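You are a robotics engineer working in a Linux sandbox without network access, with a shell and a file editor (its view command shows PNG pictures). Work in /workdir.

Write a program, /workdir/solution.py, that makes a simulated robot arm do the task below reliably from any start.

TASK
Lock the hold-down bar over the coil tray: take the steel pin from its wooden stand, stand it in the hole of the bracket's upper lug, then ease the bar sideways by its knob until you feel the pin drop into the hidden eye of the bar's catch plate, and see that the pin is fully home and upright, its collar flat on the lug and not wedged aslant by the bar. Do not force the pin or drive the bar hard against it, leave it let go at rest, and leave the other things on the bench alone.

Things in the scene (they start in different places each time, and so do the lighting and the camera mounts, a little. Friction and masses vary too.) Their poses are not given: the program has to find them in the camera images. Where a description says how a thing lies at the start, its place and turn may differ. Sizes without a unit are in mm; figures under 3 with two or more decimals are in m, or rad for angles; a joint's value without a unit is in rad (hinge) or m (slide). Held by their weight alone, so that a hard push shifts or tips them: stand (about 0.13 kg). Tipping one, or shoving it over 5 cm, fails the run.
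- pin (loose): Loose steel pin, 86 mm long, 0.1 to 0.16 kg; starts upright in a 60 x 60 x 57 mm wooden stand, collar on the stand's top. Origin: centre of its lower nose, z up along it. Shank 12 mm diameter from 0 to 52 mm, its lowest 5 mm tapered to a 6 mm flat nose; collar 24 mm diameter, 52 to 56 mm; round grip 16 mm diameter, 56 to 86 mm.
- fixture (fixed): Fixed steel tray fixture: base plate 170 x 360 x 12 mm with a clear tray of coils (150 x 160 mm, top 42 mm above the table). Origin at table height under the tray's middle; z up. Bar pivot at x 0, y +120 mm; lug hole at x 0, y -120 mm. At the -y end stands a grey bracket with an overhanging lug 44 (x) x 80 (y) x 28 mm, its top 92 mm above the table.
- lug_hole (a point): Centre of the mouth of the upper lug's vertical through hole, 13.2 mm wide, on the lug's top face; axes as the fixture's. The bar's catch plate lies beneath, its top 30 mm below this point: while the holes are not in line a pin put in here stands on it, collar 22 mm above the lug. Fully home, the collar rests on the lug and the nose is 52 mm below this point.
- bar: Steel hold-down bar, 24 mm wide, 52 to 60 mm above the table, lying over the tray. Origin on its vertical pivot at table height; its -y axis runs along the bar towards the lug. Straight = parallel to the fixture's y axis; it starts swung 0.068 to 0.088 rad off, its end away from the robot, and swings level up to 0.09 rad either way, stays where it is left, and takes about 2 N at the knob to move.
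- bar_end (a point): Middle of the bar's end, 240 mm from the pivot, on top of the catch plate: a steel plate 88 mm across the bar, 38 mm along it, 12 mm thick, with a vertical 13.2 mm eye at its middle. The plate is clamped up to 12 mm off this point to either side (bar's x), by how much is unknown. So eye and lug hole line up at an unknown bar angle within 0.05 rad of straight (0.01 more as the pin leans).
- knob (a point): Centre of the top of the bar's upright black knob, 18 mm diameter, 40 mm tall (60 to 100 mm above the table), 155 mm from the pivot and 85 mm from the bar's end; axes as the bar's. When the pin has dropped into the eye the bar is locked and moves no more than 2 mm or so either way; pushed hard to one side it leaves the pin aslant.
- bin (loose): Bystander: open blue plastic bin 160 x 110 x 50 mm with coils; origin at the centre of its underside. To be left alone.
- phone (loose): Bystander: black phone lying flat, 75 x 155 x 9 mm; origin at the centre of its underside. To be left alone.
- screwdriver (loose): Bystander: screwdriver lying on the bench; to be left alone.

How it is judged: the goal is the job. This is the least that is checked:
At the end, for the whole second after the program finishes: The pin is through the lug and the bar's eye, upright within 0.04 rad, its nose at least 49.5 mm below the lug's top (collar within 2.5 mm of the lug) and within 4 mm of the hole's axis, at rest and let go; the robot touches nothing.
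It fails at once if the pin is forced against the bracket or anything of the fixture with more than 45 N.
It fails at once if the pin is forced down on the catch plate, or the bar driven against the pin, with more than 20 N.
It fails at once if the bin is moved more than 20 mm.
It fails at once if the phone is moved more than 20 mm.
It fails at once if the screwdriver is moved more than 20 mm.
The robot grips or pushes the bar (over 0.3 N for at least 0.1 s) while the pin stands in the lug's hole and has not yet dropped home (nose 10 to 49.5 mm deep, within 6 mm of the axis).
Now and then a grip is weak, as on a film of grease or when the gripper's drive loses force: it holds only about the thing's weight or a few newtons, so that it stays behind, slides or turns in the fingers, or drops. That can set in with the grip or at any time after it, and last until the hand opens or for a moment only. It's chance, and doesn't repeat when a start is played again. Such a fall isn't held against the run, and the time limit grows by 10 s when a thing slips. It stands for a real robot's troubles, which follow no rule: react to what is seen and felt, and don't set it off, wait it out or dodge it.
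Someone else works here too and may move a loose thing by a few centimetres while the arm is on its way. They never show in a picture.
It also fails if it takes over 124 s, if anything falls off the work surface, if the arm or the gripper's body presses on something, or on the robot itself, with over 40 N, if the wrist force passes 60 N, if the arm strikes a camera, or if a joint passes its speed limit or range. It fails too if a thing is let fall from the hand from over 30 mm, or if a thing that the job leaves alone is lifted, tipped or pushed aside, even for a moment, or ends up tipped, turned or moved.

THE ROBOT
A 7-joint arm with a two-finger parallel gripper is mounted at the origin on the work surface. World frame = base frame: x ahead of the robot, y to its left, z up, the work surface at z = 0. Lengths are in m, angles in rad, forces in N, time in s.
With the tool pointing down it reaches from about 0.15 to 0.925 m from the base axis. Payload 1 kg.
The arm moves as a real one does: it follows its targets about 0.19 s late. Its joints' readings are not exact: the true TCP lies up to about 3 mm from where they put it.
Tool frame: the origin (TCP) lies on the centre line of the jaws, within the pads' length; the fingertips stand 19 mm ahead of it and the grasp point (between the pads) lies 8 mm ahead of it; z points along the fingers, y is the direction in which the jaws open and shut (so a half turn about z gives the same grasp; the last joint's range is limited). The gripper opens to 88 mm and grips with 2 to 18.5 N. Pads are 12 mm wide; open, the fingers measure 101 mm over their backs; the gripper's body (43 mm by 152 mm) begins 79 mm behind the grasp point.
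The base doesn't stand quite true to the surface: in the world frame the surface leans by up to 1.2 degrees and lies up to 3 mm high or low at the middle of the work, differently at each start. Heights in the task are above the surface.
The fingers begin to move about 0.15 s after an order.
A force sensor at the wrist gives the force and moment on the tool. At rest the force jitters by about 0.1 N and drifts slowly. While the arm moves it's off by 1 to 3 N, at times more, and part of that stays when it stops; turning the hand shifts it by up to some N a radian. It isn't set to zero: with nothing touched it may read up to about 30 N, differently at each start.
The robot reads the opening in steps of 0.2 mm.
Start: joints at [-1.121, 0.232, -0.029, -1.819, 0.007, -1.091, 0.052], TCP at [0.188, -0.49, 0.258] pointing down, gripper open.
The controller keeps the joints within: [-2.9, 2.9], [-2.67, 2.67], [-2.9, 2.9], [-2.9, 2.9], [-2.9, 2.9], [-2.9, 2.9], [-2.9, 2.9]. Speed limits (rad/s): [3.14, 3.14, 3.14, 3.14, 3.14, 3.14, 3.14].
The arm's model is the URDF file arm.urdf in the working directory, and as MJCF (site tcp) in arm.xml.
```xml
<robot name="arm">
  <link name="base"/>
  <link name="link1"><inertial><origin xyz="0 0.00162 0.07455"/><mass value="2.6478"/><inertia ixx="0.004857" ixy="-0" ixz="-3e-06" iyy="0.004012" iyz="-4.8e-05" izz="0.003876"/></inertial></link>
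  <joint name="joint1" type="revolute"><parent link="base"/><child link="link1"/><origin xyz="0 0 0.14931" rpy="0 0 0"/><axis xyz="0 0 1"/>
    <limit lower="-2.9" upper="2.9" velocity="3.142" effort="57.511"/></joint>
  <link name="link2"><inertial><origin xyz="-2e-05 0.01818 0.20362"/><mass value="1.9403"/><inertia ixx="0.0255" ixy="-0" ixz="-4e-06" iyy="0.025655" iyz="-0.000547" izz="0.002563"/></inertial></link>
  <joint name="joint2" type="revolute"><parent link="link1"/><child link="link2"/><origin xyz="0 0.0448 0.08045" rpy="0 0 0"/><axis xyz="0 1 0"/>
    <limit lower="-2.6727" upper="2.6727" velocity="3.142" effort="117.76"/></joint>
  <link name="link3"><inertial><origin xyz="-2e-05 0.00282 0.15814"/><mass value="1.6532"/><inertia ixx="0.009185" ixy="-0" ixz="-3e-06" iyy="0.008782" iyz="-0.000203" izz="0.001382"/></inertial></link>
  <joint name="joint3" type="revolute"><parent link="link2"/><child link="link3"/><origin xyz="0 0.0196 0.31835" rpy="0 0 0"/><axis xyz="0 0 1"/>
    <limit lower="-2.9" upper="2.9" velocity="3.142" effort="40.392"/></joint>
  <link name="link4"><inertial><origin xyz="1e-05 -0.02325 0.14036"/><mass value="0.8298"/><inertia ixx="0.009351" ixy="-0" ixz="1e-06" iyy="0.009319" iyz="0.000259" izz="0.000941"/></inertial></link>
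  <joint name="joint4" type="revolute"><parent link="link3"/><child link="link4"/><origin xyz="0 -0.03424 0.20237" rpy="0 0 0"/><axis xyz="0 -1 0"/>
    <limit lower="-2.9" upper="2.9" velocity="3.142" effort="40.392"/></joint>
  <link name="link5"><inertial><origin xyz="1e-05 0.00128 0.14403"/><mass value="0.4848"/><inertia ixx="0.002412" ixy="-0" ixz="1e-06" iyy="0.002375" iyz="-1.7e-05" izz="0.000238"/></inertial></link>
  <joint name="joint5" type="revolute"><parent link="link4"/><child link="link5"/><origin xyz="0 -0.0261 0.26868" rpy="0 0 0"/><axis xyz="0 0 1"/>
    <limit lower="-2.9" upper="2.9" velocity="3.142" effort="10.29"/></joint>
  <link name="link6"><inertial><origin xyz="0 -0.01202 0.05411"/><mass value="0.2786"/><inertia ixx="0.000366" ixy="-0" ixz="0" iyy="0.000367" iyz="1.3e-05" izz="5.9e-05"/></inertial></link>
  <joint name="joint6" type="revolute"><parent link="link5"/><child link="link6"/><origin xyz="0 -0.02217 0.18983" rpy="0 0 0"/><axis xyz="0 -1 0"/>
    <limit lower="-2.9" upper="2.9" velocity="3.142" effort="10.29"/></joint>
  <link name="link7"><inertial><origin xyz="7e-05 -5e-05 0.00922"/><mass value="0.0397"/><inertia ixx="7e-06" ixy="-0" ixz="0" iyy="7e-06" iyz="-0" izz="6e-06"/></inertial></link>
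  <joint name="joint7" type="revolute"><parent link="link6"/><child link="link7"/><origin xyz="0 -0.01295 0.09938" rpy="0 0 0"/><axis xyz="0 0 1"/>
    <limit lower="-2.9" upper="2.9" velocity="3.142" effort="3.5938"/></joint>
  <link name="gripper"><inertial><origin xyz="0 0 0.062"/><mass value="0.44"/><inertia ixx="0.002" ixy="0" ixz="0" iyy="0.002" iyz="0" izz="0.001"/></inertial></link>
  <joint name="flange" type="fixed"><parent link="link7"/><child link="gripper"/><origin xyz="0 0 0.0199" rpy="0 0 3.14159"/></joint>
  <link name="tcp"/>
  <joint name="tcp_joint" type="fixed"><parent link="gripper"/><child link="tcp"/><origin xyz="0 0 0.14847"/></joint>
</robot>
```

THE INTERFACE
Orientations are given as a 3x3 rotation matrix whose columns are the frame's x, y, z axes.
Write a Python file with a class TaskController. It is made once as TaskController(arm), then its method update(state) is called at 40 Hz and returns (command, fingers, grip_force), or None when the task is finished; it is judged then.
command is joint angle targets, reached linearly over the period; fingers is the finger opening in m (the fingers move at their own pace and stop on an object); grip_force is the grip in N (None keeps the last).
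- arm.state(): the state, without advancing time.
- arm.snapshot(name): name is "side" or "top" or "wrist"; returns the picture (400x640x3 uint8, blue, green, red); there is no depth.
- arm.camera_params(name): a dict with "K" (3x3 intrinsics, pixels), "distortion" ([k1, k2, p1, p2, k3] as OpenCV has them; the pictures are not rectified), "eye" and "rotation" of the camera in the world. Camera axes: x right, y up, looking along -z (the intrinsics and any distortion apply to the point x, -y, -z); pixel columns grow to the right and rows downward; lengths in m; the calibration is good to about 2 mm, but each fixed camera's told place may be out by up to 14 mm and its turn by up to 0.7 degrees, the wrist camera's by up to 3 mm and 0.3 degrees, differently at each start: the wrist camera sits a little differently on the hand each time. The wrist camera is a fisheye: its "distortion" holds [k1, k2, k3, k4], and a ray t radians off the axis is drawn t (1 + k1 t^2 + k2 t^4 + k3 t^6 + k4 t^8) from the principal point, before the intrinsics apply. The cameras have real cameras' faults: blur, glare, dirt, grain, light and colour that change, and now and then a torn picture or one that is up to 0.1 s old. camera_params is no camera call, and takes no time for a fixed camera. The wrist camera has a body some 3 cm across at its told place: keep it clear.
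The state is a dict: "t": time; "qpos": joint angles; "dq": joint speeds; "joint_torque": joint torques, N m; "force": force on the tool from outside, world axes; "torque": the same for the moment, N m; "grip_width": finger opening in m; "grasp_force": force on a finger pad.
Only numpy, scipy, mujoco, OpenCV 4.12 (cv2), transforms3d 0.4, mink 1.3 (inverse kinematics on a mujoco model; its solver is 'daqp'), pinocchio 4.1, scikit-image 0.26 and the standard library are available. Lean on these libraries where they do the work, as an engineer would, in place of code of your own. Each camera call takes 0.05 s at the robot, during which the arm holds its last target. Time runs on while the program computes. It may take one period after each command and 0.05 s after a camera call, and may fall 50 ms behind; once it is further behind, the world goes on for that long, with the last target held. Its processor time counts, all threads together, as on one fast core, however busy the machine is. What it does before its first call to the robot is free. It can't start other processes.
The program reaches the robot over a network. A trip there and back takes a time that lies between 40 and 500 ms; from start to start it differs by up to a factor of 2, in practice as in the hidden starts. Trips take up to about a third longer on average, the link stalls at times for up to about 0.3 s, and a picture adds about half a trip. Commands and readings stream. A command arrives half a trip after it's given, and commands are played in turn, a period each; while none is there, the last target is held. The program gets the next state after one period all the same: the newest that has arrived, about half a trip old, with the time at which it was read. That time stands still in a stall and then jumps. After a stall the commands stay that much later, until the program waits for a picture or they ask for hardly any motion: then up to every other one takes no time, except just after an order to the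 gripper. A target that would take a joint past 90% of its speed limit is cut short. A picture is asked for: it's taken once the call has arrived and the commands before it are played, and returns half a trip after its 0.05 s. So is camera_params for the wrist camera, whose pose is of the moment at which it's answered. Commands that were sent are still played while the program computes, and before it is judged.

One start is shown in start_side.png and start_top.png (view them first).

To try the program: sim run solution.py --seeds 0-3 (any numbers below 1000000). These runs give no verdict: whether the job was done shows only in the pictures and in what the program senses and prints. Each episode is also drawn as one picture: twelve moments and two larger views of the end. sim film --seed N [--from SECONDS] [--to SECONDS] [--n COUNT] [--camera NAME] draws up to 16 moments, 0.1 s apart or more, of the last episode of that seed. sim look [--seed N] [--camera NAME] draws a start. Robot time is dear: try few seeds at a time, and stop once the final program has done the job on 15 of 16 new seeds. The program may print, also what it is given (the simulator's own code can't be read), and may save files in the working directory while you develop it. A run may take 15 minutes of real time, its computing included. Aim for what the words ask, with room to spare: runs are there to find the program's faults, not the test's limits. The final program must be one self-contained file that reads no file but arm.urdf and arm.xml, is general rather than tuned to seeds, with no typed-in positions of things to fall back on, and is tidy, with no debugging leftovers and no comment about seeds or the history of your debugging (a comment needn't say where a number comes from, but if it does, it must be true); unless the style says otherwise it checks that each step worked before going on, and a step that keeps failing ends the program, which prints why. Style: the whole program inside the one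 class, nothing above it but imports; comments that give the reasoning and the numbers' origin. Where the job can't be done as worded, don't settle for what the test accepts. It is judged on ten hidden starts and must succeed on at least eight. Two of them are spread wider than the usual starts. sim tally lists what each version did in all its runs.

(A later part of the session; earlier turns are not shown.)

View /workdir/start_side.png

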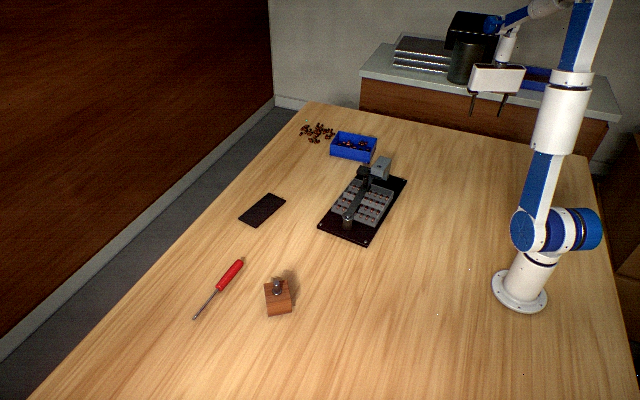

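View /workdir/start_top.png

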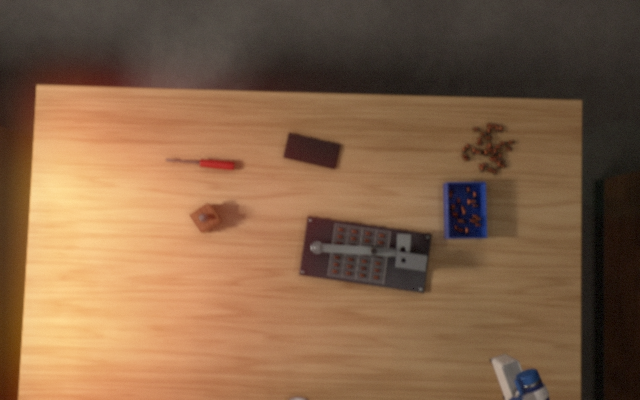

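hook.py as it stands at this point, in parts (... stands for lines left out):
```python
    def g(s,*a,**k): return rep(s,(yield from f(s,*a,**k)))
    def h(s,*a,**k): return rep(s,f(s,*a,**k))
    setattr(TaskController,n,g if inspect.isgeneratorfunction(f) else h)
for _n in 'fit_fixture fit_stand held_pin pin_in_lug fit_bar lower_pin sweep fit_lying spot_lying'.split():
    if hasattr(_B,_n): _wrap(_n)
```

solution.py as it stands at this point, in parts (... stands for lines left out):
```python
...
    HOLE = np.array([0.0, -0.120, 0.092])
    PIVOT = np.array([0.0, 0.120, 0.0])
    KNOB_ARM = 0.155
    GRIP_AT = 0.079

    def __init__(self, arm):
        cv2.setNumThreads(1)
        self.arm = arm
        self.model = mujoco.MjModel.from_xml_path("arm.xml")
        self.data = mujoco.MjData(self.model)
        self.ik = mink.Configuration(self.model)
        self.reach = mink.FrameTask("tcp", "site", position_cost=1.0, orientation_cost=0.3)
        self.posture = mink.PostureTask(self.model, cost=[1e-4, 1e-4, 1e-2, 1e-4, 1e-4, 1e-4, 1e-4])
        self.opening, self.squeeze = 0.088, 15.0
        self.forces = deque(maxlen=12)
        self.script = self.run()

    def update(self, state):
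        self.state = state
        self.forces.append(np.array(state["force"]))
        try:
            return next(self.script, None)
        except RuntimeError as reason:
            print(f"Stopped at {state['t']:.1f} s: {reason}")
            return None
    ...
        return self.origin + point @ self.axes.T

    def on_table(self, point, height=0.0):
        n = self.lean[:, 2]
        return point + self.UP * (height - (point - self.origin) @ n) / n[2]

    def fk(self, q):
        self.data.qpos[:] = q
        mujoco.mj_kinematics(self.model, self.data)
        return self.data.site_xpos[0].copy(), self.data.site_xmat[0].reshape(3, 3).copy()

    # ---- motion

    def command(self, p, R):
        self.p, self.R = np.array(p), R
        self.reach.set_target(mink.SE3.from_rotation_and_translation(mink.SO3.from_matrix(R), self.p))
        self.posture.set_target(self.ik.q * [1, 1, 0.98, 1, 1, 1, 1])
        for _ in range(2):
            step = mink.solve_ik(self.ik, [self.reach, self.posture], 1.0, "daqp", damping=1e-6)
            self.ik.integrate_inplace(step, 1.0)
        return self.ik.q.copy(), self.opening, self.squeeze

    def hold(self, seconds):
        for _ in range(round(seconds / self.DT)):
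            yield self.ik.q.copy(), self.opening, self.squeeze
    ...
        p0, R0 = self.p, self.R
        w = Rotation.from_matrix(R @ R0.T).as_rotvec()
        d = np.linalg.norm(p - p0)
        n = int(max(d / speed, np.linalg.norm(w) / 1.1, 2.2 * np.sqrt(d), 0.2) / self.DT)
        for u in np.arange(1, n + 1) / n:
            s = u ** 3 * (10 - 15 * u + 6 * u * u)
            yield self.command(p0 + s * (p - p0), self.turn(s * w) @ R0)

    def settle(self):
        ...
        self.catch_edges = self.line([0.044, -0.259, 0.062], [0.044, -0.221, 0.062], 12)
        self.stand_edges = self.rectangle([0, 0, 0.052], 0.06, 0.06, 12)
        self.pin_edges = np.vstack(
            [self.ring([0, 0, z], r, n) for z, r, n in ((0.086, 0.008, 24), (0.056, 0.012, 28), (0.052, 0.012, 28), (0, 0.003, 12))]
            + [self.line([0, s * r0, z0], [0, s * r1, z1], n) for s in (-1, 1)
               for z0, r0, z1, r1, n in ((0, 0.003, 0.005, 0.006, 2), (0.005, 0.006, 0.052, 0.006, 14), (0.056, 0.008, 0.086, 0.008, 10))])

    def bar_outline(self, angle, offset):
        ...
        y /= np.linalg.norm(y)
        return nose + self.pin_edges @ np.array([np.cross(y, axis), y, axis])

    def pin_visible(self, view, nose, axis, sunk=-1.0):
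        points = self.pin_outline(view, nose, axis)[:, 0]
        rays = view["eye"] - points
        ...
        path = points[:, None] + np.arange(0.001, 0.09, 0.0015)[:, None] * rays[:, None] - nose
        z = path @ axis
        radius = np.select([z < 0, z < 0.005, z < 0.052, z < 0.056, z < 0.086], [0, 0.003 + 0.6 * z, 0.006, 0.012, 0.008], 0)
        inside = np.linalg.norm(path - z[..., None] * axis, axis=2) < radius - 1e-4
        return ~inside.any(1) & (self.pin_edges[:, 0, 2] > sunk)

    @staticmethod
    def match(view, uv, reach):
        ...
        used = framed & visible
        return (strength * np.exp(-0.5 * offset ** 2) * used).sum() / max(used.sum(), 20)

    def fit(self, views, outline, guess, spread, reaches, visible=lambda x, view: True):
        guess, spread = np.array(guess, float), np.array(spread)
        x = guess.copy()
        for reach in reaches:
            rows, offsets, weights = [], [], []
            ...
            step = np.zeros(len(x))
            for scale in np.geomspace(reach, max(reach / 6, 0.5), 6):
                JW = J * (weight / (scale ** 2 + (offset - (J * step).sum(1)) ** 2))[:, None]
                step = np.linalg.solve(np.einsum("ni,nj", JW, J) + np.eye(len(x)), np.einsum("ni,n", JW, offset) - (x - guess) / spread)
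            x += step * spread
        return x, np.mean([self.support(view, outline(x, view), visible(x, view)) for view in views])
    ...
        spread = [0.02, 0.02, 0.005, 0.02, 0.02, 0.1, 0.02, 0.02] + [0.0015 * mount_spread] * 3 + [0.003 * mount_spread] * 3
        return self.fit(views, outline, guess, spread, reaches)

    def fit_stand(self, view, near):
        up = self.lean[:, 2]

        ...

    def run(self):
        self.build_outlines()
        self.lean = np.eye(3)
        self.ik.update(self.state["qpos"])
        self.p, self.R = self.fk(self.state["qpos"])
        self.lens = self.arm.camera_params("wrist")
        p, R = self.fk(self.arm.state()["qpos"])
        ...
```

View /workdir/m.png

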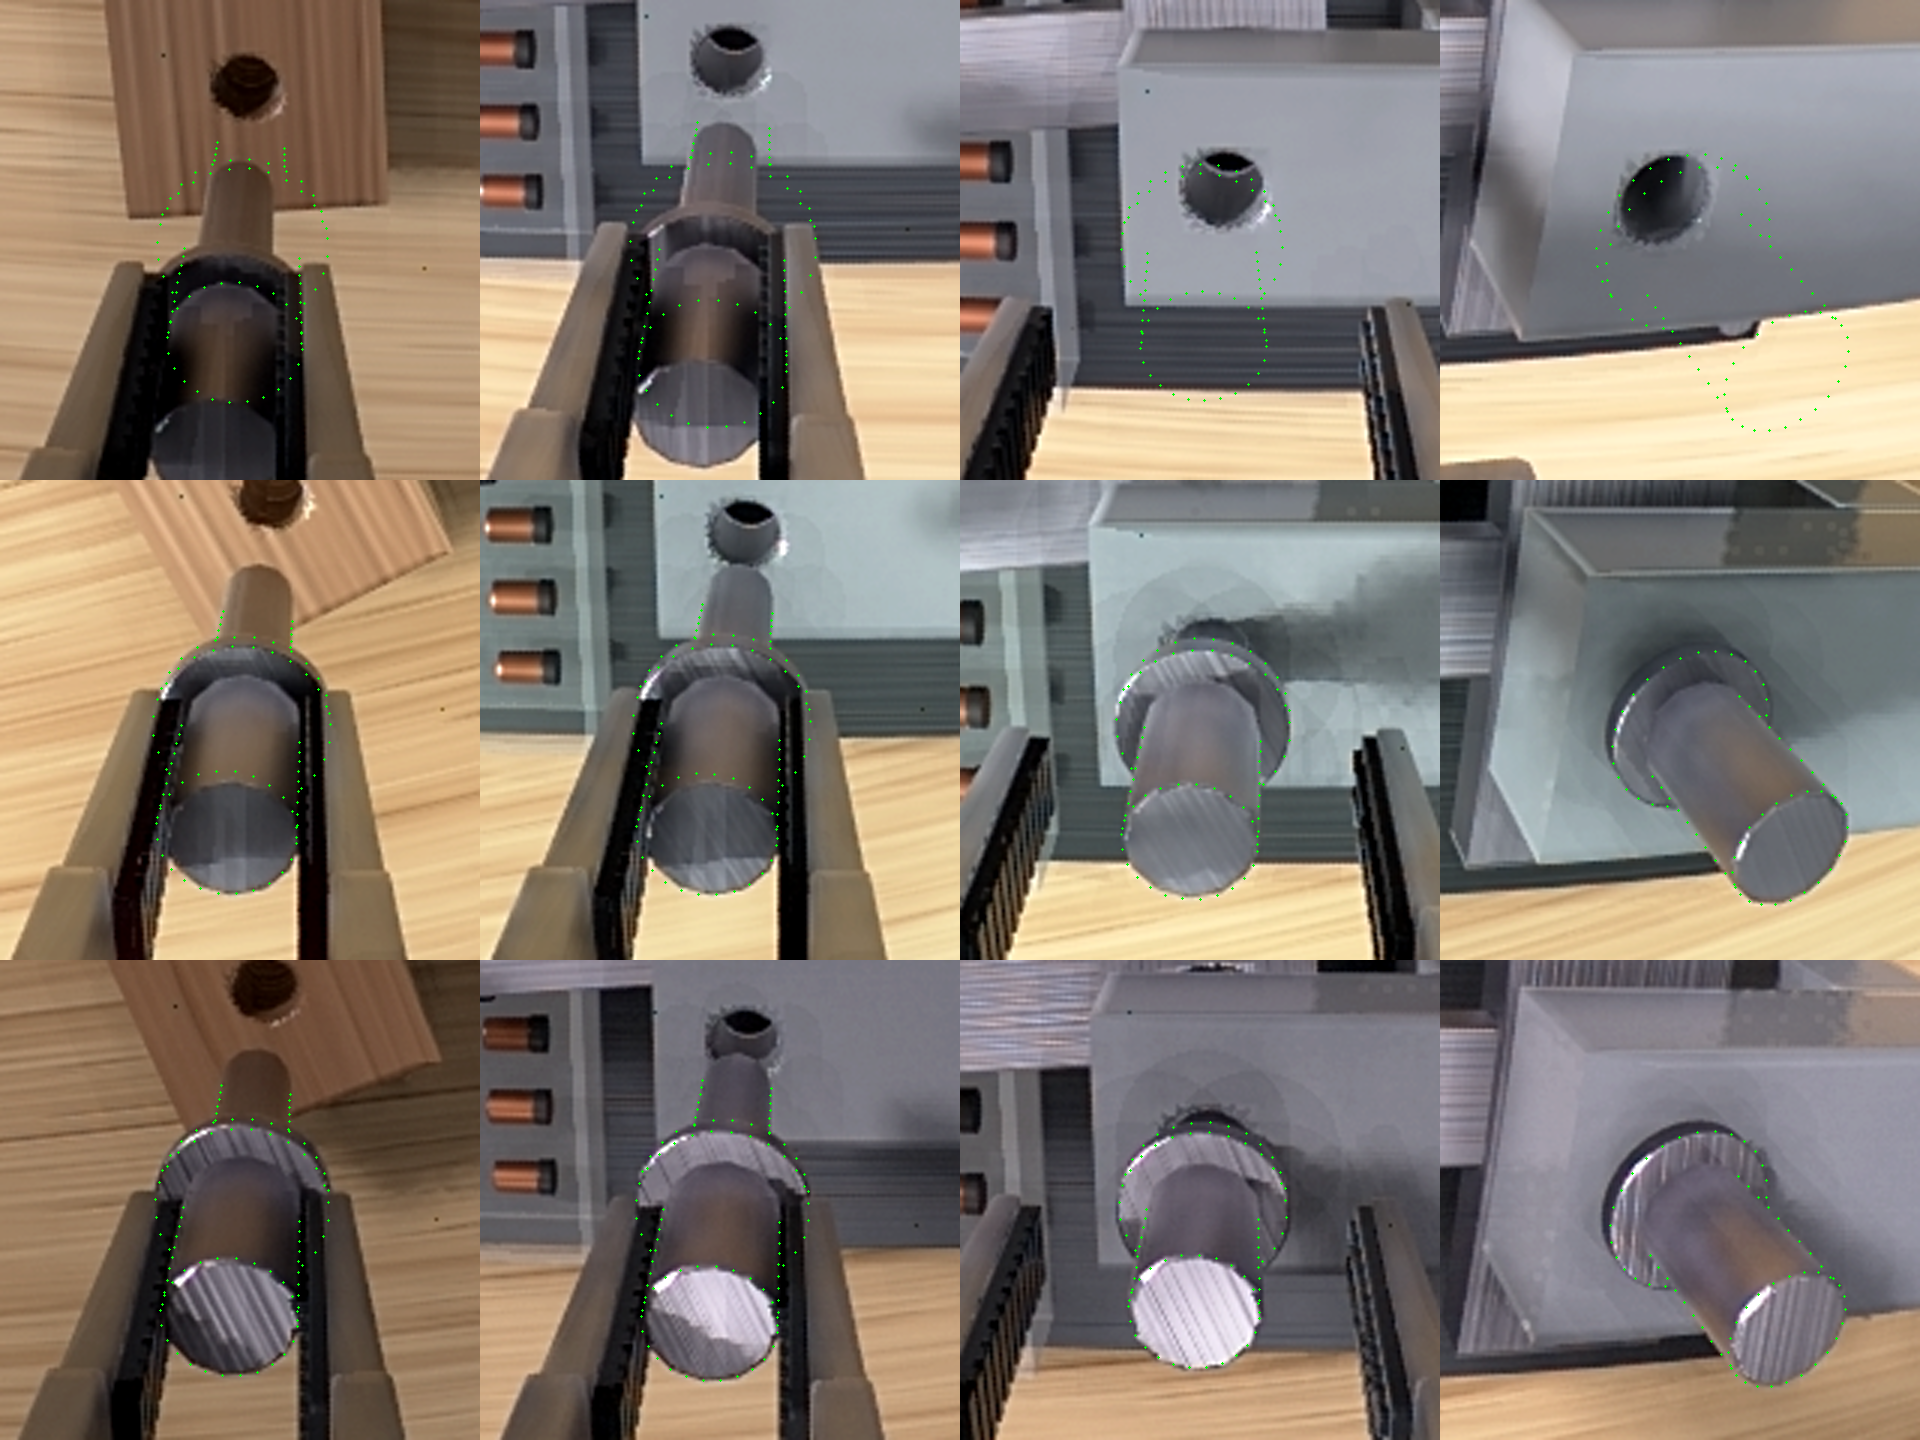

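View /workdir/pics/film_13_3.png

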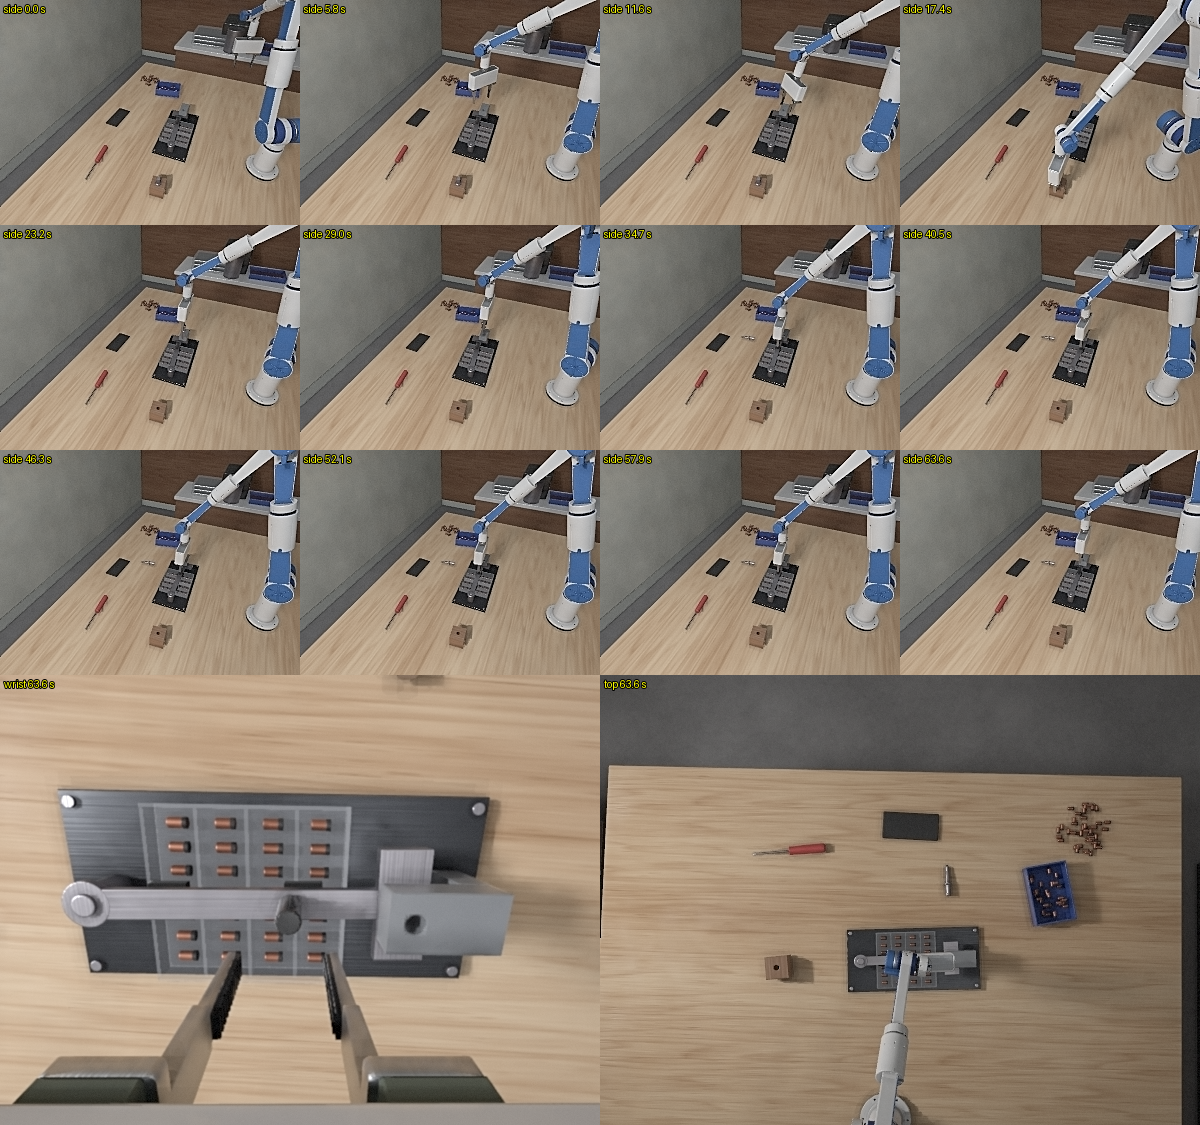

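```bash
cd /workdir; python - <<'E'
s=open('solution.py').read()
def rep(a,b):
    global s
    assert s.count(a)==1,a
    s=s.replace(a,b)
rep("((0.086, 0.008, 24), (0.056, 0.012, 28), (0.052, 0.012, 28), (0, 0.003, 12))","((0.086, 0.008, 24), (0.056, 0.008, 16), (0.056, 0.012, 24), (0.052, 0.012, 24), (0.005, 0.006, 18), (0, 0.003, 8))")
rep("(0.005, 0.006, 0.052, 0.006, 14), (0.056, 0.008, 0.086, 0.008, 10)","(0.005, 0.006, 0.052, 0.006, 12), (0.056, 0.008, 0.086, 0.008, 8)")
rep("radius - 1e-4","radius - 4e-4")
rep("def pin_visible(self, view, nose, axis, sunk=-1.0):","def pin_visible(self, view, nose, axis, mouth=None):")
rep("        return ~inside.any(1) & (self.pin_edges[:, 0, 2] > sunk)\n","""        x, y, z = np.moveaxis((path + nose - view["p"]) @ view["R"], 2, 0)
        inside |= (abs(x) < 0.007) & (abs(abs(y) - view["width"] / 2 - 0.003) < 0.004) & (z < 0.02)
        return ~inside.any(1) & (mouth is None or (points - mouth) @ self.up > -0.002)
""")
rep("cost=[1e-4, 1e-4, 1e-2, 1e-4, 1e-4, 1e-4, 1e-4]","cost=[1e-3, 1e-3, 5e-3, 1e-3, 3e-3, 1e-3, 1e-3]")
rep("self.ik.q * [1, 1, 0.98, 1, 1, 1, 1]","self.ik.q * [1, 1, 1 - relax, 1, 1 - relax, 1, 1]")
rep("def command(self, p, R):","def command(self, p, R, relax=0.0):")
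rep("        self.data = mujoco","        self.model.jnt_range[:] *= 0.97\n        self.data = mujoco")
rep("""        for _ in range(2):
            step =""","""        start = self.ik.q.copy()
        for _ in range(2):
            step =""")
rep("""1.0)
        return self.ik.q.copy(), self.opening, self.squeeze
""","""1.0)
        if np.linalg.norm(self.fk(self.ik.q)[0] - self.p) > 0.005:
            raise RuntimeError("the hand cannot reach the pose it needs")
        periods = 1 + int(np.abs(self.ik.q - start).max() / (2.4 * self.DT))
        for q in np.linspace(start, self.ik.q, periods + 1)[1:]:
            yield q, self.opening, self.squeeze
""")
rep("yield self.command(p0 + s * (p - p0), self.turn(s * w) @ R0)","yield from self.command(p0 + s * (p - p0), self.turn(s * w) @ R0, 0.3 * d * s * (1 - s))")
rep("np.linalg.norm(w) / 1.1","np.linalg.norm(w) / 1.0")
rep("""        n = self.lean[:, 2]
        return point + self.UP * (height - (point - self.origin) @ n) / n[2]
""","""        return point + self.Z * (height - (point - self.origin) @ self.up) / self.up[2]
""")
rep("    UP = ","    Z = ")
rep("""        try:
            return next""","""        if self.holding():
            self.last_held = self.hand()
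        try:
            return next""")
rep("    # ---- motion\n","""    def hand(self):
        return self.fk(self.state["qpos"])[0]

    def holding(self):
        return self.opening == 0 and 0.009 < self.state["grip_width"] < 0.026

    # ---- motion
""")
s=s[:s.index("    def fit_stand")]+'''    def scan_pin(self, view, middle, axes, shifts, blur, mouth=None, cost=0.0):
        image = cv2.GaussianBlur(view["log"], (0, 0), blur / 2)
        gx, gy = (cv2.Sobel(image, -1, *order, scale=0.125) for order in ((1, 0), (0, 1)))
        field = np.dstack([(gx * gx - gy * gy).sum(2), 2 * (gx * gy).sum(2)])
        field = cv2.GaussianBlur(field / ((gx * gx + gy * gy).sum(2)[..., None] + 0.04 ** 2), (0, 0), blur / 2)
        found = []
        for axis in axes:
            nose = middle - self.MID_GRIP * axis
            edges = self.pin_outline(view, nose, axis)[self.pin_visible(view, nose, axis, mouth)]
            if len(edges) < 20:
                continue
            t = np.diff(self.project(view, edges), axis=1)[:, 0]
            twice = 2 * np.arctan2(t[:, 0], -t[:, 1])
            uv = self.project(view, edges[:, 0] + shifts[:, None]).astype(np.float32)
            score = (cv2.remap(field, uv, None, cv2.INTER_LINEAR) * np.c_[np.cos(twice), np.sin(twice)]).sum(2).mean(1) - cost
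            found.append((score.max(), middle + shifts[score.argmax()], axis))
        return [f[1:] for f in sorted(found, key=lambda f: -f[0])]

    @staticmethod
    def lattice(xs, ys, zs):
        return np.stack(np.meshgrid(xs, ys, zs), -1).reshape(-1, 3)

    def fit_pin(self, views, middle, frame, starts, spread, mouth=None):
        def pose(x):
            axis = frame @ [x[3], x[4], 1] / np.sqrt(1 + x[3] ** 2 + x[4] ** 2)
            return middle + frame @ x[:3] - self.MID_GRIP * axis, axis

        def outline(x, view):
            return self.project(view, self.pin_outline(view, *pose(x)))

        def visible(x, view):
            return self.pin_visible(view, *pose(x), mouth)

        fits = [(np.zeros(5), 0.0)]
        for point, axis in starts:
            start = [*(point - middle) @ frame, *(axis @ frame)[:2] / (axis @ frame)[2]]
            fits.append(self.fit(views, outline, start, spread, (5, 3, 2), visible, expected=np.zeros(5)))
        x, score = max(fits, key=lambda f: f[1])
        return *pose(x), score

    def fit_stand(self, view, near):
        def outline(x, view):
            stand = x[:3] + [*x[4:], 0] + self.stand_edges @ (self.lean @ self.rz(x[3])).T
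            return self.project(view, np.vstack([self.pin_outline(view, x[:3], self.up), stand]))

        best = (near, 0.0)
        steps = np.arange(-0.012, 0.0121, 0.0008)
        for spot in [near] + self.spot_stands(view, near, 0.13)[:2]:
            middle, mouth = self.on_table(spot, 0.005 + self.MID_GRIP), self.on_table(spot, 0.057)
            for middle, _ in self.scan_pin(view, middle, [self.up], self.lattice(steps, steps, [0]), 2, mouth):
                nose = middle - self.MID_GRIP * self.up
                pin = self.pin_visible(view, nose, self.up, mouth)
                visible = np.r_[pin, np.ones(len(self.stand_edges), bool)]
                x, _ = max((self.fit([view], outline, [*nose, yaw, 0, 0], [0.002, 0.002, 0.002, 0.3, 0.0003, 0.0003], (8, 5, 3, 2), lambda *_: visible)
                            for yaw in np.arange(7) * np.pi / 14), key=lambda f: f[1])
                score = self.support(view, outline(x, view)[:len(pin)], pin)
                if score > best[1]:
                    best = (x[:3], score)
            if best[1] > 0.6:
                break
        return best

    def fit_bar(self, view):
        def outline(x, view):
            edges = np.vstack([self.lug_edges, self.plate_edges, self.bar_outline(x[0], self.catch_offset)])
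            return self.project(view, self.on_fixture((edges - self.HOLE) @ self.turn(x[4:]).T + self.HOLE + x[1:4]))

        def bar_support(angle):
            return self.support(view, outline(np.r_[angle, x[1:]], view)[len(self.lug_edges) + len(self.plate_edges):])

        spread = [0.02] + [0.0015] * 3 + [0.002] * 3
        x, _ = self.fit([view], outline, [self.bar_angle] + [0] * 6, spread, (10, 5, 3))
        x[0] = max(np.arange(-0.096, 0.097, 0.002), key=bar_support)
        x, score = self.fit([view], outline, x, spread, (3, 2), expected=[x[0]] + [0] * 6)
        return self.on_fixture(self.HOLE + x[1:4]), x[0], score

    def look_at_lug(self):
        for _ in range(3):
            view = yield from self.look()
            view["mouth"], angle, score = self.fit_bar(view)
            if score > 0.35:
                self.bar_angle = angle
                return view
        raise RuntimeError("the fixture cannot be made out in the wrist picture")

    def held_pin(self, view, mouth):
        middle, axis = view["p"] + view["R"] @ self.grasped[0], view["R"] @ self.grasped[1]
        side = np.cross(view["R"][:, 1], axis)
        side /= np.linalg.norm(side)
        frame = np.c_[side, np.cross(axis, side), axis]
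        shifts = self.lattice(np.arange(-0.004, 0.0041, 0.0007), [-0.0008, 0, 0.0008], np.arange(-0.026, 0.008, 0.001))
        axes = [frame @ [np.sin(a), 0, np.cos(a)] for a in np.arange(-0.6, 0.61, 0.025)]
        starts = self.scan_pin(view, middle, axes, shifts @ frame.T, 2, mouth, cost=10 * abs(shifts[:, 0]))[:3]
        return self.fit_pin([view], middle, frame, starts + [(middle, axis)], [0.0005, 0.0005, 0.01, 0.1, 0.005], mouth)

    def pin_in_lug(self, views):
        mouth = views[0]["mouth"]
        views = [dict(v, eye=v["eye"] + mouth - v["mouth"], p=v["p"] + mouth - v["mouth"]) for v in views]
        starts = [(mouth + (self.MID_GRIP - depth) * self.up, self.up) for depth in np.linspace(0.019, 0.052, 10)]
        nose, axis, score = self.fit_pin(views, mouth + 0.03 * self.up, self.axes, starts, [0.001, 0.001, 0.02, 0.03, 0.03], mouth)
        return (mouth - nose) @ self.up, (axis @ self.axes)[:2], score

    def spot_lying(self, before, after):
        plans, grids = zip(*(self.plan_view(v, np.array([*self.last_held[:2], 0.015]), 0.5, 0.003) for v in (before, after)))
        change = cv2.GaussianBlur(plans[1] - plans[0], (0, 0), 1.2)
        change = np.linalg.norm(change - cv2.GaussianBlur(change, (0, 0), 10), axis=2)
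        score = cv2.GaussianBlur(change, (0, 0), 7) * np.exp(-(np.linalg.norm((grids[0] - self.last_held)[..., :2], axis=2) / 0.45) ** 2)
        peaks = np.argwhere(score == ndimage.maximum_filter(score, 41))
        return [grids[0][i] + self.top_error for i in sorted(map(tuple, peaks), key=lambda i: -score[i])[:3]]

    def fit_lying(self, views, middle, axis):
        side = np.cross(self.up, axis)
        side /= np.linalg.norm(side)
        return self.fit_pin(views, middle, np.c_[side, np.cross(axis, side), axis], [(middle, axis)], [0.005, 0.004, 0.005, 0.1, 0.05])

    def find_lying(self, view, spot):
        x, y, _ = (spot - self.origin) @ self.axes
        floors = [0.0, 0.012, 0.042] if abs(x) < 0.12 and abs(y + 0.02) < 0.21 else [0.0]
        steps = np.arange(-0.06, 0.061, 0.003)
        axes = [self.lean @ self.rz(a) @ [np.cos(self.LYING), 0, np.sin(self.LYING)] for a in np.arange(48) * np.pi / 24]
        best = (None, None, 0.0)
        for middle, axis in self.scan_pin(view, self.on_table(spot, 0.0143), axes, self.lattice(steps, steps, floors), 3)[:8]:
            fine = np.arange(-0.004, 0.0041, 0.001)
            middle, axis = self.scan_pin(view, middle, [self.rz(a) @ axis for a in (-0.045, 0, 0.045)], self.lattice(fine, fine, [0]), 2)[0]
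            best = max(best, self.fit_lying([view], middle, axis), key=lambda f: f[2])
        return best

    # ---- steps

    def survey(self):
        self.top = dict(self.arm.camera_params("top"), image=self.arm.snapshot("top"))
        rough, yaw = self.spot_fixture(self.top, self.top["eye"], 0.65, np.arange(-np.pi / 2, np.pi / 2, 0.08))
        R = self.down(yaw)
        yield from self.move(rough + 0.23 * self.Z + 0.01 * R[:, 0], R)
        views = [(yield from self.look())]
        centre, yaw = self.spot_fixture(views[0], rough, 0.27, yaw + np.arange(-0.1, 0.11, 0.02))
        x, score = max((self.fit_fixture(views, [*(centre + self.rz(a) @ [0, 0.02, 0]), 0, 0, a, 0.078] + [0] * 7, 0.01, (10, 8, 5, 3))
                        for a in (yaw, yaw + np.pi)), key=lambda f: f[1])
        if score < 0.5:
            return False
        aim = x[:3] + self.rz(x[5]) @ [0, -0.1, 0.06]
        for swing, tip in ((-1.0, 0.0), (1.3, 0.3)):
            R = self.down(np.arctan2(aim[1], aim[0]) + swing) @ self.turn([0, tip, 0])
            yield from self.move(aim - R @ [0.02, 0, 0.13], R)
            views.append((yield from self.look()))
        x, score = self.fit_fixture(views, x, 1.0, (20, 10, 5, 3, 2, 2))
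        if score < 0.55:
            return False
        self.origin, self.lean, self.yaw, self.bar_angle, self.catch_offset = x[:3], self.turn([x[3], x[4], 0]), *x[5:8]
        self.axes, self.up = self.lean @ self.rz(self.yaw), self.lean[:, 2]
        self.eye, self.gaze = self.eye + x[8:11], self.gaze @ self.turn(x[11:])
        self.top_error = (self.on_fixture(np.array([0, -0.02, 0])) - rough) * [1, 1, 0]
        self.stands = [spot + self.top_error for spot in self.spot_stands(self.top, self.top["eye"], 0.75)]
        return True

    def close_on_pin(self, nose, axis):
        yield from self.settle()
        p, R = self.fk(self.state["qpos"])
        self.grasped = (nose + self.MID_GRIP * axis - p) @ R * [1, 0, 1], axis @ R
        yield from self.fingers(0.0, 17.0)

    def take_from_stand(self, nose):
        R = self.down(self.yaw)
        for _ in range(3):
            yield from self.move(nose + 0.125 * self.up, R)
            seen, score = self.fit_stand((yield from self.look()), nose)
            if score < self.SEEN:
                continue
            moved, nose = np.linalg.norm(seen - nose) > 0.008, seen
            if moved:
                continue
            yield from self.move(nose + self.GRIP_AT * self.up, R)
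            seen, score = self.fit_stand((yield from self.look()), nose)
            if score < self.SEEN or np.linalg.norm(seen - nose) < 0.004:
                break
            nose = seen
            yield from self.move(self.p + 0.045 * self.up, R)
        else:
            return False
        self.stands = [nose]
        yield from self.close_on_pin(nose, self.up)
        yield from self.move(self.p + 0.022 * self.up, R, 0.04)
        lifted, _, score = self.held_pin((yield from self.look()), nose + 0.052 * self.up)
        if not self.holding() or (lifted - nose) @ self.up < 0.016:
            print("The pin did not come up with the hand: gripping it again.")
            yield from self.move(self.p - np.clip((lifted - nose) @ self.up - 0.003, 0, 0.02) * self.up, R, 0.03)
            return False
        yield from self.move(self.p + 0.115 * self.up, R, 0.08)
        return True

    def swing(self, p, yaw, tip=0.0):
        def relative(heading, point):
            return (heading - np.arctan2(point[1], point[0]) + np.pi) % (2 * np.pi) - np.pi

        start, end = relative(np.arctan2(self.R[1, 0], self.R[0, 0]), self.p), relative(yaw, p)
        if abs(self.ik.q[6]) > 2:
            start = -np.sign(self.ik.q[6]) * abs(start)
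        if abs(end - start) > 2:
            halfway = (self.p + p) / 2
            yield from self.move(halfway, self.down(np.arctan2(halfway[1], halfway[0]) + (start + end) / 2))
        yield from self.move(p, self.down(yaw) @ self.turn([0, tip, 0]))

    def take_lying(self):
        yield from self.move(*self.parked, 0.35)
        yield from self.hold(0.3)
        for spot in self.spot_lying(self.top, dict(self.top, image=self.arm.snapshot("top"))):
            yield from self.swing(self.on_table(spot, 0.16), np.arctan2(spot[1], spot[0]))
            first = yield from self.look()
            nose, axis, score = self.find_lying(first, spot)
            if score > self.SEEN:
                break
        else:
            return False
        yaw = np.arctan2(-axis[1], -axis[0])
        R = self.down(yaw) @ self.turn([0, 0.55, 0])
        yield from self.swing(self.on_table(nose + self.MID_GRIP * axis - 0.1 * R[:, 2], 0.14), yaw, 0.55)
        views = [first, (yield from self.look())]
        ray = nose + self.MID_GRIP * axis - first["eye"]
        shifts = self.lattice([-0.001, 0, 0.001], [-0.001, 0, 0.001], np.arange(-0.12, 0.12, 0.004)) @ np.array([R[:, 1], axis, ray])
        axes = [self.turn(a * R[:, 1]) @ axis for a in np.arange(-0.5, 0.51, 0.05)]
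        starts = self.scan_pin(views[1], first["eye"] + ray, axes, shifts, 2)[:4] + [(first["eye"] + ray, axis)]
        nose, axis, score = max((self.fit_lying(views, *start) for start in starts), key=lambda f: f[2])
        if score < self.SEEN:
            return False
        goal = nose + 0.072 * axis - 0.010 * R[:, 2]
        self.opening = 0.032
        yield from self.move(self.on_table(goal, 0.14), R)
        yield from self.move(goal + 0.03 * self.up, R, 0.08)
        yield from self.lower(0.03, 0.01, 5.0)
        yield from self.close_on_pin(nose, axis)
        yield from self.move(self.on_table(self.p, 0.22), R, 0.1)
        yield from self.swing(self.p, np.arctan2(self.p[1], self.p[0]))
        return self.holding()

    def take_pin(self):
        if self.last_held is None or np.linalg.norm((self.last_held - self.stands[0])[:2]) < 0.02:
            for spot in self.stands:
                yield from self.move(self.on_table(spot, 0.2), self.down(self.yaw))
                for _ in range(2):
                    nose, score = self.fit_stand((yield from self.look()), spot)
                    if score > self.SEEN:
                        return (yield from self.take_from_stand(nose))
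        if self.last_held is None:
            yield from self.move(*self.parked)
            yield from self.survey()
            return False
        print("The pin has fallen: looking for it on the bench.")
        return (yield from self.take_lying())

    def lower(self, distance, speed, limit):
        yield from self.settle()
        zero, start = self.force(10), self.p
        for down in np.arange(0, distance, speed * self.DT):
            if (self.force() - zero) @ self.up > limit or np.linalg.norm(self.force() - zero) > 12:
                yield from self.move(self.p + (self.hand() - self.p) @ self.up * self.up, self.R)
                return False
            yield from self.command(start - down * self.up, self.R)
        return True

    def aim_pin(self, nose, axis, target):
        R = self.down(self.yaw) @ self.turn([0, -np.arctan2(-axis[0], -axis[2]), 0])
        yield from self.move(target - R @ nose, R)

    def stand_pin(self):
        mouth = self.on_fixture(self.HOLE)
        nose, axis = self.grasped[0] - self.MID_GRIP * self.grasped[1], self.grasped[1]
        yield from self.aim_pin(nose, axis, mouth + 0.032 * self.up)
        for nudge in (0, 0, 0.003, -0.003):
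            view = yield from self.look_at_lug()
            if not self.holding():
                break
            mouth = view["mouth"]
            seen, along, score = self.held_pin(view, mouth)
            if score > self.SEEN:
                nose, axis = (seen - view["p"]) @ view["R"], along @ view["R"]
            yield from self.aim_pin(nose, axis, mouth + self.axes @ [nudge, 0, 0.005])
            if (yield from self.lower(0.026, 0.007, 4.0)):
                yield from self.lower(0.01, 0.003, 1.5)
            view = yield from self.look()
            seen, _, score = self.held_pin(view, mouth)
            if score < self.SEEN:
                seen = view["p"] + view["R"] @ nose
            if not self.holding() or (mouth - seen) @ self.up > 0.015:
                break
            print("The pin did not enter the hole: aiming it again.")
            yield from self.move(self.p + ((mouth - seen) @ self.up + 0.02) * self.up, self.R, 0.03)
        yield from self.let_go()
        yield from self.move(*self.knob_pose(self.bar_angle, 0.18))
        for _ in range(2):
            if self.pin_in_lug([(yield from self.look_at_lug())])[2] > self.SEEN:
                return True
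        return False

    def let_go(self):
        yield from self.fingers(0.04, self.squeeze)
        yield from self.move(self.p + max(0.0, 0.185 - (self.p - self.origin) @ self.up) * self.up, self.R)

    def knob_pose(self, angle, height=0.102):
        return self.on_fixture(self.PIVOT + self.rz(angle) @ [0, -self.KNOB_ARM, height]), self.down(self.yaw + angle)

    def hand_angle(self):
        x, y, _ = (self.hand() - self.origin) @ self.axes - self.PIVOT
        return np.arctan2(x, -y)

    def sweep(self, zero, goal, speed):
        sign = np.sign(goal - self.hand_angle())
        trail = deque(maxlen=20)
        for _ in range(round(15 / self.DT)):
            angle = self.hand_angle()
            trail.append(angle)
            R = self.knob_pose(angle)[1]
            ahead, force = sign * R[:, 0], self.force() - zero
            drag = -force @ ahead
            stalled = len(trail) == trail.maxlen and abs(angle - trail[0]) * self.KNOB_ARM < 0.0004
            if drag > 7.5 or (drag > 4.5 and stalled):
                return angle
            if sign * (goal - angle) <= 0 or not self.holding():
                break
            velocity = (speed + 0.0005 * max(-drag, 0)) * ahead + 0.0001 * (force + drag * ahead)
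            yield from self.command(self.p + velocity * self.DT, R)
        return None

    def ease_bar(self):
        yield from self.move(*self.knob_pose(self.bar_angle, 0.18))
        yield from self.move(*self.knob_pose(self.bar_angle), 0.08)
        yield from self.settle()
        zero = self.force(10)
        yield from self.fingers(0.0, 8.0)
        sign = np.sign(-self.catch_offset / 0.24 - self.bar_angle)
        far = yield from self.sweep(zero, sign * 0.07, 0.003)
        near = None if far is None else (yield from self.sweep(zero, far - sign * 0.035, 0.002))
        if near is not None:
            yield from self.sweep(zero, (far + near) / 2 - sign * 0.002, 0.0008)
            yield from self.move(self.p + 0.5 * (self.hand() - self.p), self.R)
        yield from self.let_go()

    def pin_is_home(self):
        views = [(yield from self.look_at_lug())]
        mouth = views[0]["mouth"]
        R = self.down(self.yaw + np.copysign(1.3, np.sin(np.arctan2(mouth[1], mouth[0]) - self.yaw)))
        yield from self.move(mouth + 0.088 * self.up + 0.02 * R[:, 0], R)
        views.append((yield from self.look_at_lug()))
        depth, tilt, score = self.pin_in_lug(views)
        off_centre = abs(0.24 * self.bar_angle + self.catch_offset)
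        print(f"Pin {1000 * depth:.1f} mm deep, leaning {np.linalg.norm(tilt):.3f} rad; eye {1000 * off_centre:.1f} mm off the hole.")
        return score > self.SEEN and depth > 0.05 and np.linalg.norm(tilt) < 0.03 and off_centre < 0.0013

    def run(self):
        self.build_outlines()
        self.ik.update(self.state["qpos"])
        self.parked = self.p, self.R = self.fk(self.state["qpos"])
        self.lens = self.arm.camera_params("wrist")
        p, R = self.fk(self.arm.state()["qpos"])
        self.eye, self.gaze = R.T @ (self.lens["eye"] - p), R.T @ self.lens["rotation"]
        for _ in range(3):
            if (yield from self.survey()):
                break
            yield from self.move(*self.parked)
        else:
            raise RuntimeError("the fixture was not found")
        for _ in range(5):
            self.opening = 0.088
            if (yield from self.take_pin()) and (yield from self.stand_pin()):
                break
            yield from self.let_go()
            yield from self.swing(self.p, self.yaw)
        else:
            raise RuntimeError("the pin could not be brought into the lug's hole")
        for _ in range(3):
            yield from self.ease_bar()
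            if (yield from self.pin_is_home()):
                print("The bar is locked.")
                return
        raise RuntimeError("the pin would not go home upright")
'''
rep("    GRIP_AT = 0.079\n","    GRIP_AT = 0.079\n    MID_GRIP = 0.071\n    LYING = 0.127\n    SEEN = 0.42\n")
rep("        self.script =","        self.lean = np.eye(3)\n        self.last_held = None\n        self.script =")
rep("""visible=lambda x, view: True):
        guess, spread = np.array(guess, float), np.array(spread)
        x = guess.copy()""","""visible=lambda x, view: True, expected=None):
        x, spread = np.array(guess, float), np.array(spread)
        expected = x.copy() if expected is None else expected""")
rep("(x - guess) / spread","(x - expected) / spread")
open('solution.py','w').write(s)
E
sed -i 's/lower_pin sweep fit_lying spot_lying/lower sweep find_lying spot_lying/' hook.py
cat > t2.py <<'E'
from off import *
I=[]
for n in sys.argv[1:]:
    c,L=load(n);c.up=c.lean[:,2];V=L['views']
    for i in (3,4,5,6):
        t=time.time();r=c.fit_stand(V[i],V[i]['p']);print(i,r,round(time.time()-t,2))
        if i==5: nose=r[0]
    c.grasped=np.array([(nose-V[6]['p'])@V[6]['R'][:,0],0,.008]),np.array([0,0,-1.]);print(c.grasped)
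    for i in range(7,14):
        t=time.time();r=c.fit_bar(V[i]);V[i]['mouth']=r[0];print(i,(r[0]-c.on_fixture(c.HOLE))@c.axes,r[1:],c.pin_in_lug([V[i]]) if i>8 else '',round(time.time()-t,2))
    for i in (6,7,8):
        v=V[i];t=time.time();m=v.get('mouth');no,ax,s=c.held_pin(v,m);print(i,(no-v['p'])@v['R'],ax@v['R'],s,round(time.time()-t,2))
        I.append(crop(v,c.project(v,c.pin_outline(v,no,ax)),c.pin_visible(v,no,ax,m)))
sheet(I,3)
E
python t2.py 128 86031 97527
```

View /workdir/m.png

```text
3 (array([0.3953, 0.2988, 0.0014]), 0.6696305714237183) 0.12
4 (array([0.3956, 0.2982, 0.0004]), 0.6556119057464134) 0.09
5 (array([0.3962, 0.2981, 0.0011]), 0.7500031183324539) 0.1
6 (array([ 0.3392,  0.2905, -0.0006]), 0.449473544780928) 0.25
(array([-0.0079,  0.    ,  0.008 ]), array([ 0.,  0., -1.]))
7 [-0.0005 -0.0001  0.0001] (0.06764942814523572, 0.7578397851052862)  0.05
8 [-0.0004  0.0001  0.0002] (0.06734852577485101, 0.7442123140017203)  0.04
9 [-0.0004  0.      0.0002] (0.05747464999302985, 0.7878877624054875) (0.018706529064338492, array([-0.0111,  0.0034]), 0.19630113178798522) 0.12
10 [ 0.0003 -0.0007 -0.0002] (-0.06164065854003349, 0.7081351454012884) (0.027761247849754724, array([-0.0079, -0.0297]), 0.1552628320770194) 0.15
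11 [ 0.0003 -0.0009 -0.0001] (0.04990623200725867, 0.6613683706731144) (0.0454031452581545, array([0.054, 0.013]), 0.13582646119748562) 0.21
12 [ 0.0003 -0.0009 -0.0002] (0.01621097989721975, 0.6940788188912868) (0.03836603738161952, array([ 0.0268, -0.0229]), 0.15780957586640865) 0.19
13 [ 0.0003 -0.0007  0.0003] (0.016534883570762954, 0.7906993113412102) (0.03320630384657624, array([-0.0649,  0.0004]), 0.2149758479930655) 0.14
6 [-0.0087 -0.0003  0.0803] [-0.0028  0.0013 -1.    ] 0.6290865124166988 0.45
7 [-0.0075 -0.0002  0.0803] [-0.0155 -0.0029 -0.9999] 0.7514697747450702 0.42
8 [-0.0136 -0.0009  0.0788] [ 0.0671  0.0031 -0.9977] 0.6541692243677504 0.5
3 (array([0.5658, 0.3676, 0.0048]), 0.6564410514434621) 0.15
4 (array([0.5662, 0.3669, 0.0045]), 0.6970559719105716) 0.15
5 (array([0.5668, 0.367 , 0.0058]), 0.709373561897294) 0.16
6 (array([0.5187, 0.3899, 0.0094]), 0.5133058457304414) 0.3
(array([-0.002,  0.   ,  0.008]), array([ 0.,  0., -1.]))
7 [-0.0006 -0.      0.0001] (0.08015293200654616, 0.7504426767207476)  0.06
8 [-0.0004  0.0002 -0.0003] (0.07962944680728747, 0.66861460022703)  0.06
9 [-0.0002  0.0002  0.0001] (0.07941131332096672, 0.6722370190008612) (0.03305574559568916, array([-0.0266,  0.01  ]), 0.7170452708805015) 0.18
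10 [ 0.0002 -0.0004 -0.0001] (0.00727663332989611, 0.577245439427235) (0.05365600699629342, array([ 0.0059, -0.0141]), 0.7153729423326759) 0.2
11 [ 0.0003 -0.0005 -0.    ] (0.018740075038956697, 0.574871908213586) (0.053291555007846055, array([-0.0044, -0.0042]), 0.7653006452646453) 0.22
12 [ 0.0001 -0.0004 -0.0001] (0.019023852887918694, 0.590421898903551) (0.05364135953543699, array([-0.0045, -0.0137]), 0.7239746780323812) 0.19
13 [ 0.0005 -0.0002  0.0006] (0.018087220337085465, 0.6554429248106464) (0.0555026472147227, array([-0.0116, -0.0085]), 0.6400112172283544) 0.19
6 [-0.0042 -0.      0.0794] [ 0.0212 -0.0005 -0.9998] 0.6413903191424836 0.6
7 [-0.0036 -0.      0.0796] [ 0.0126 -0.0007 -0.9999] 0.5802681162471547 0.54
8 [-0.0012 -0.0004  0.0803] [-0.0257  0.0005 -0.9997] 0.6003558362950603 0.54
3 (array([0.5345, 0.1309, 0.0056]), 0.6350811042794192) 0.14
4 (array([0.5349, 0.1303, 0.0066]), 0.526627801919495) 0.38
5 (array([0.5351, 0.1303, 0.0065]), 0.49303863378942303) 0.28
6 (array([0.4607, 0.1531, 0.0073]), 0.3861488763509583) 0.23
(array([0.0001, 0.    , 0.008 ]), array([ 0.,  0., -1.]))
7 [-0.0005 -0.0003  0.0002] (0.06888242773699678, 0.7718062464424623)  0.04
8 [-0.0002 -0.      0.0002] (0.0693394646838469, 0.720434661309216)  0.04
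9 [-0.0002 -0.      0.0002] (0.06837267423645978, 0.7147479504284682) (0.03748383881752653, array([-0.0002, -0.0006]), 0.6330198869630863) 0.19
10 [ 0.0002 -0.0002  0.0001] (0.00216722502660308, 0.6164878731040705) (0.05358915805281131, array([-0.006 ,  0.0055]), 0.659200573555441) 0.13
11 [ 0.0003 -0.0007  0.    ] (0.015557226208868872, 0.6256963720255776) (0.05359242451035954, array([-0.0149, -0.0024]), 0.6841132457115149) 0.2
12 [ 0.0003 -0.0006  0.0001] (0.008333330775176678, 0.6456715764238055) (0.05361209765679159, array([-0.0082,  0.0044]), 0.6287414293681216) 0.12
13 [ 0.0001 -0.0007  0.0004] (0.009092338632906458, 0.7178222890257941) (0.05629713312408952, array([-0.0235, -0.0125]), 0.679465287470302) 0.11
6 [-0.0011 -0.0001  0.0808] [ 0.0093 -0.003  -1.    ] 0.6350577792802157 0.47
7 [ 0.0003 -0.0001  0.081 ] [-0.01   -0.0067 -0.9999] 0.6615715668616863 0.43
8 [-0.0002 -0.0009  0.0811] [-0.0043 -0.0003 -1.    ] 0.6345830895587709 0.37
```

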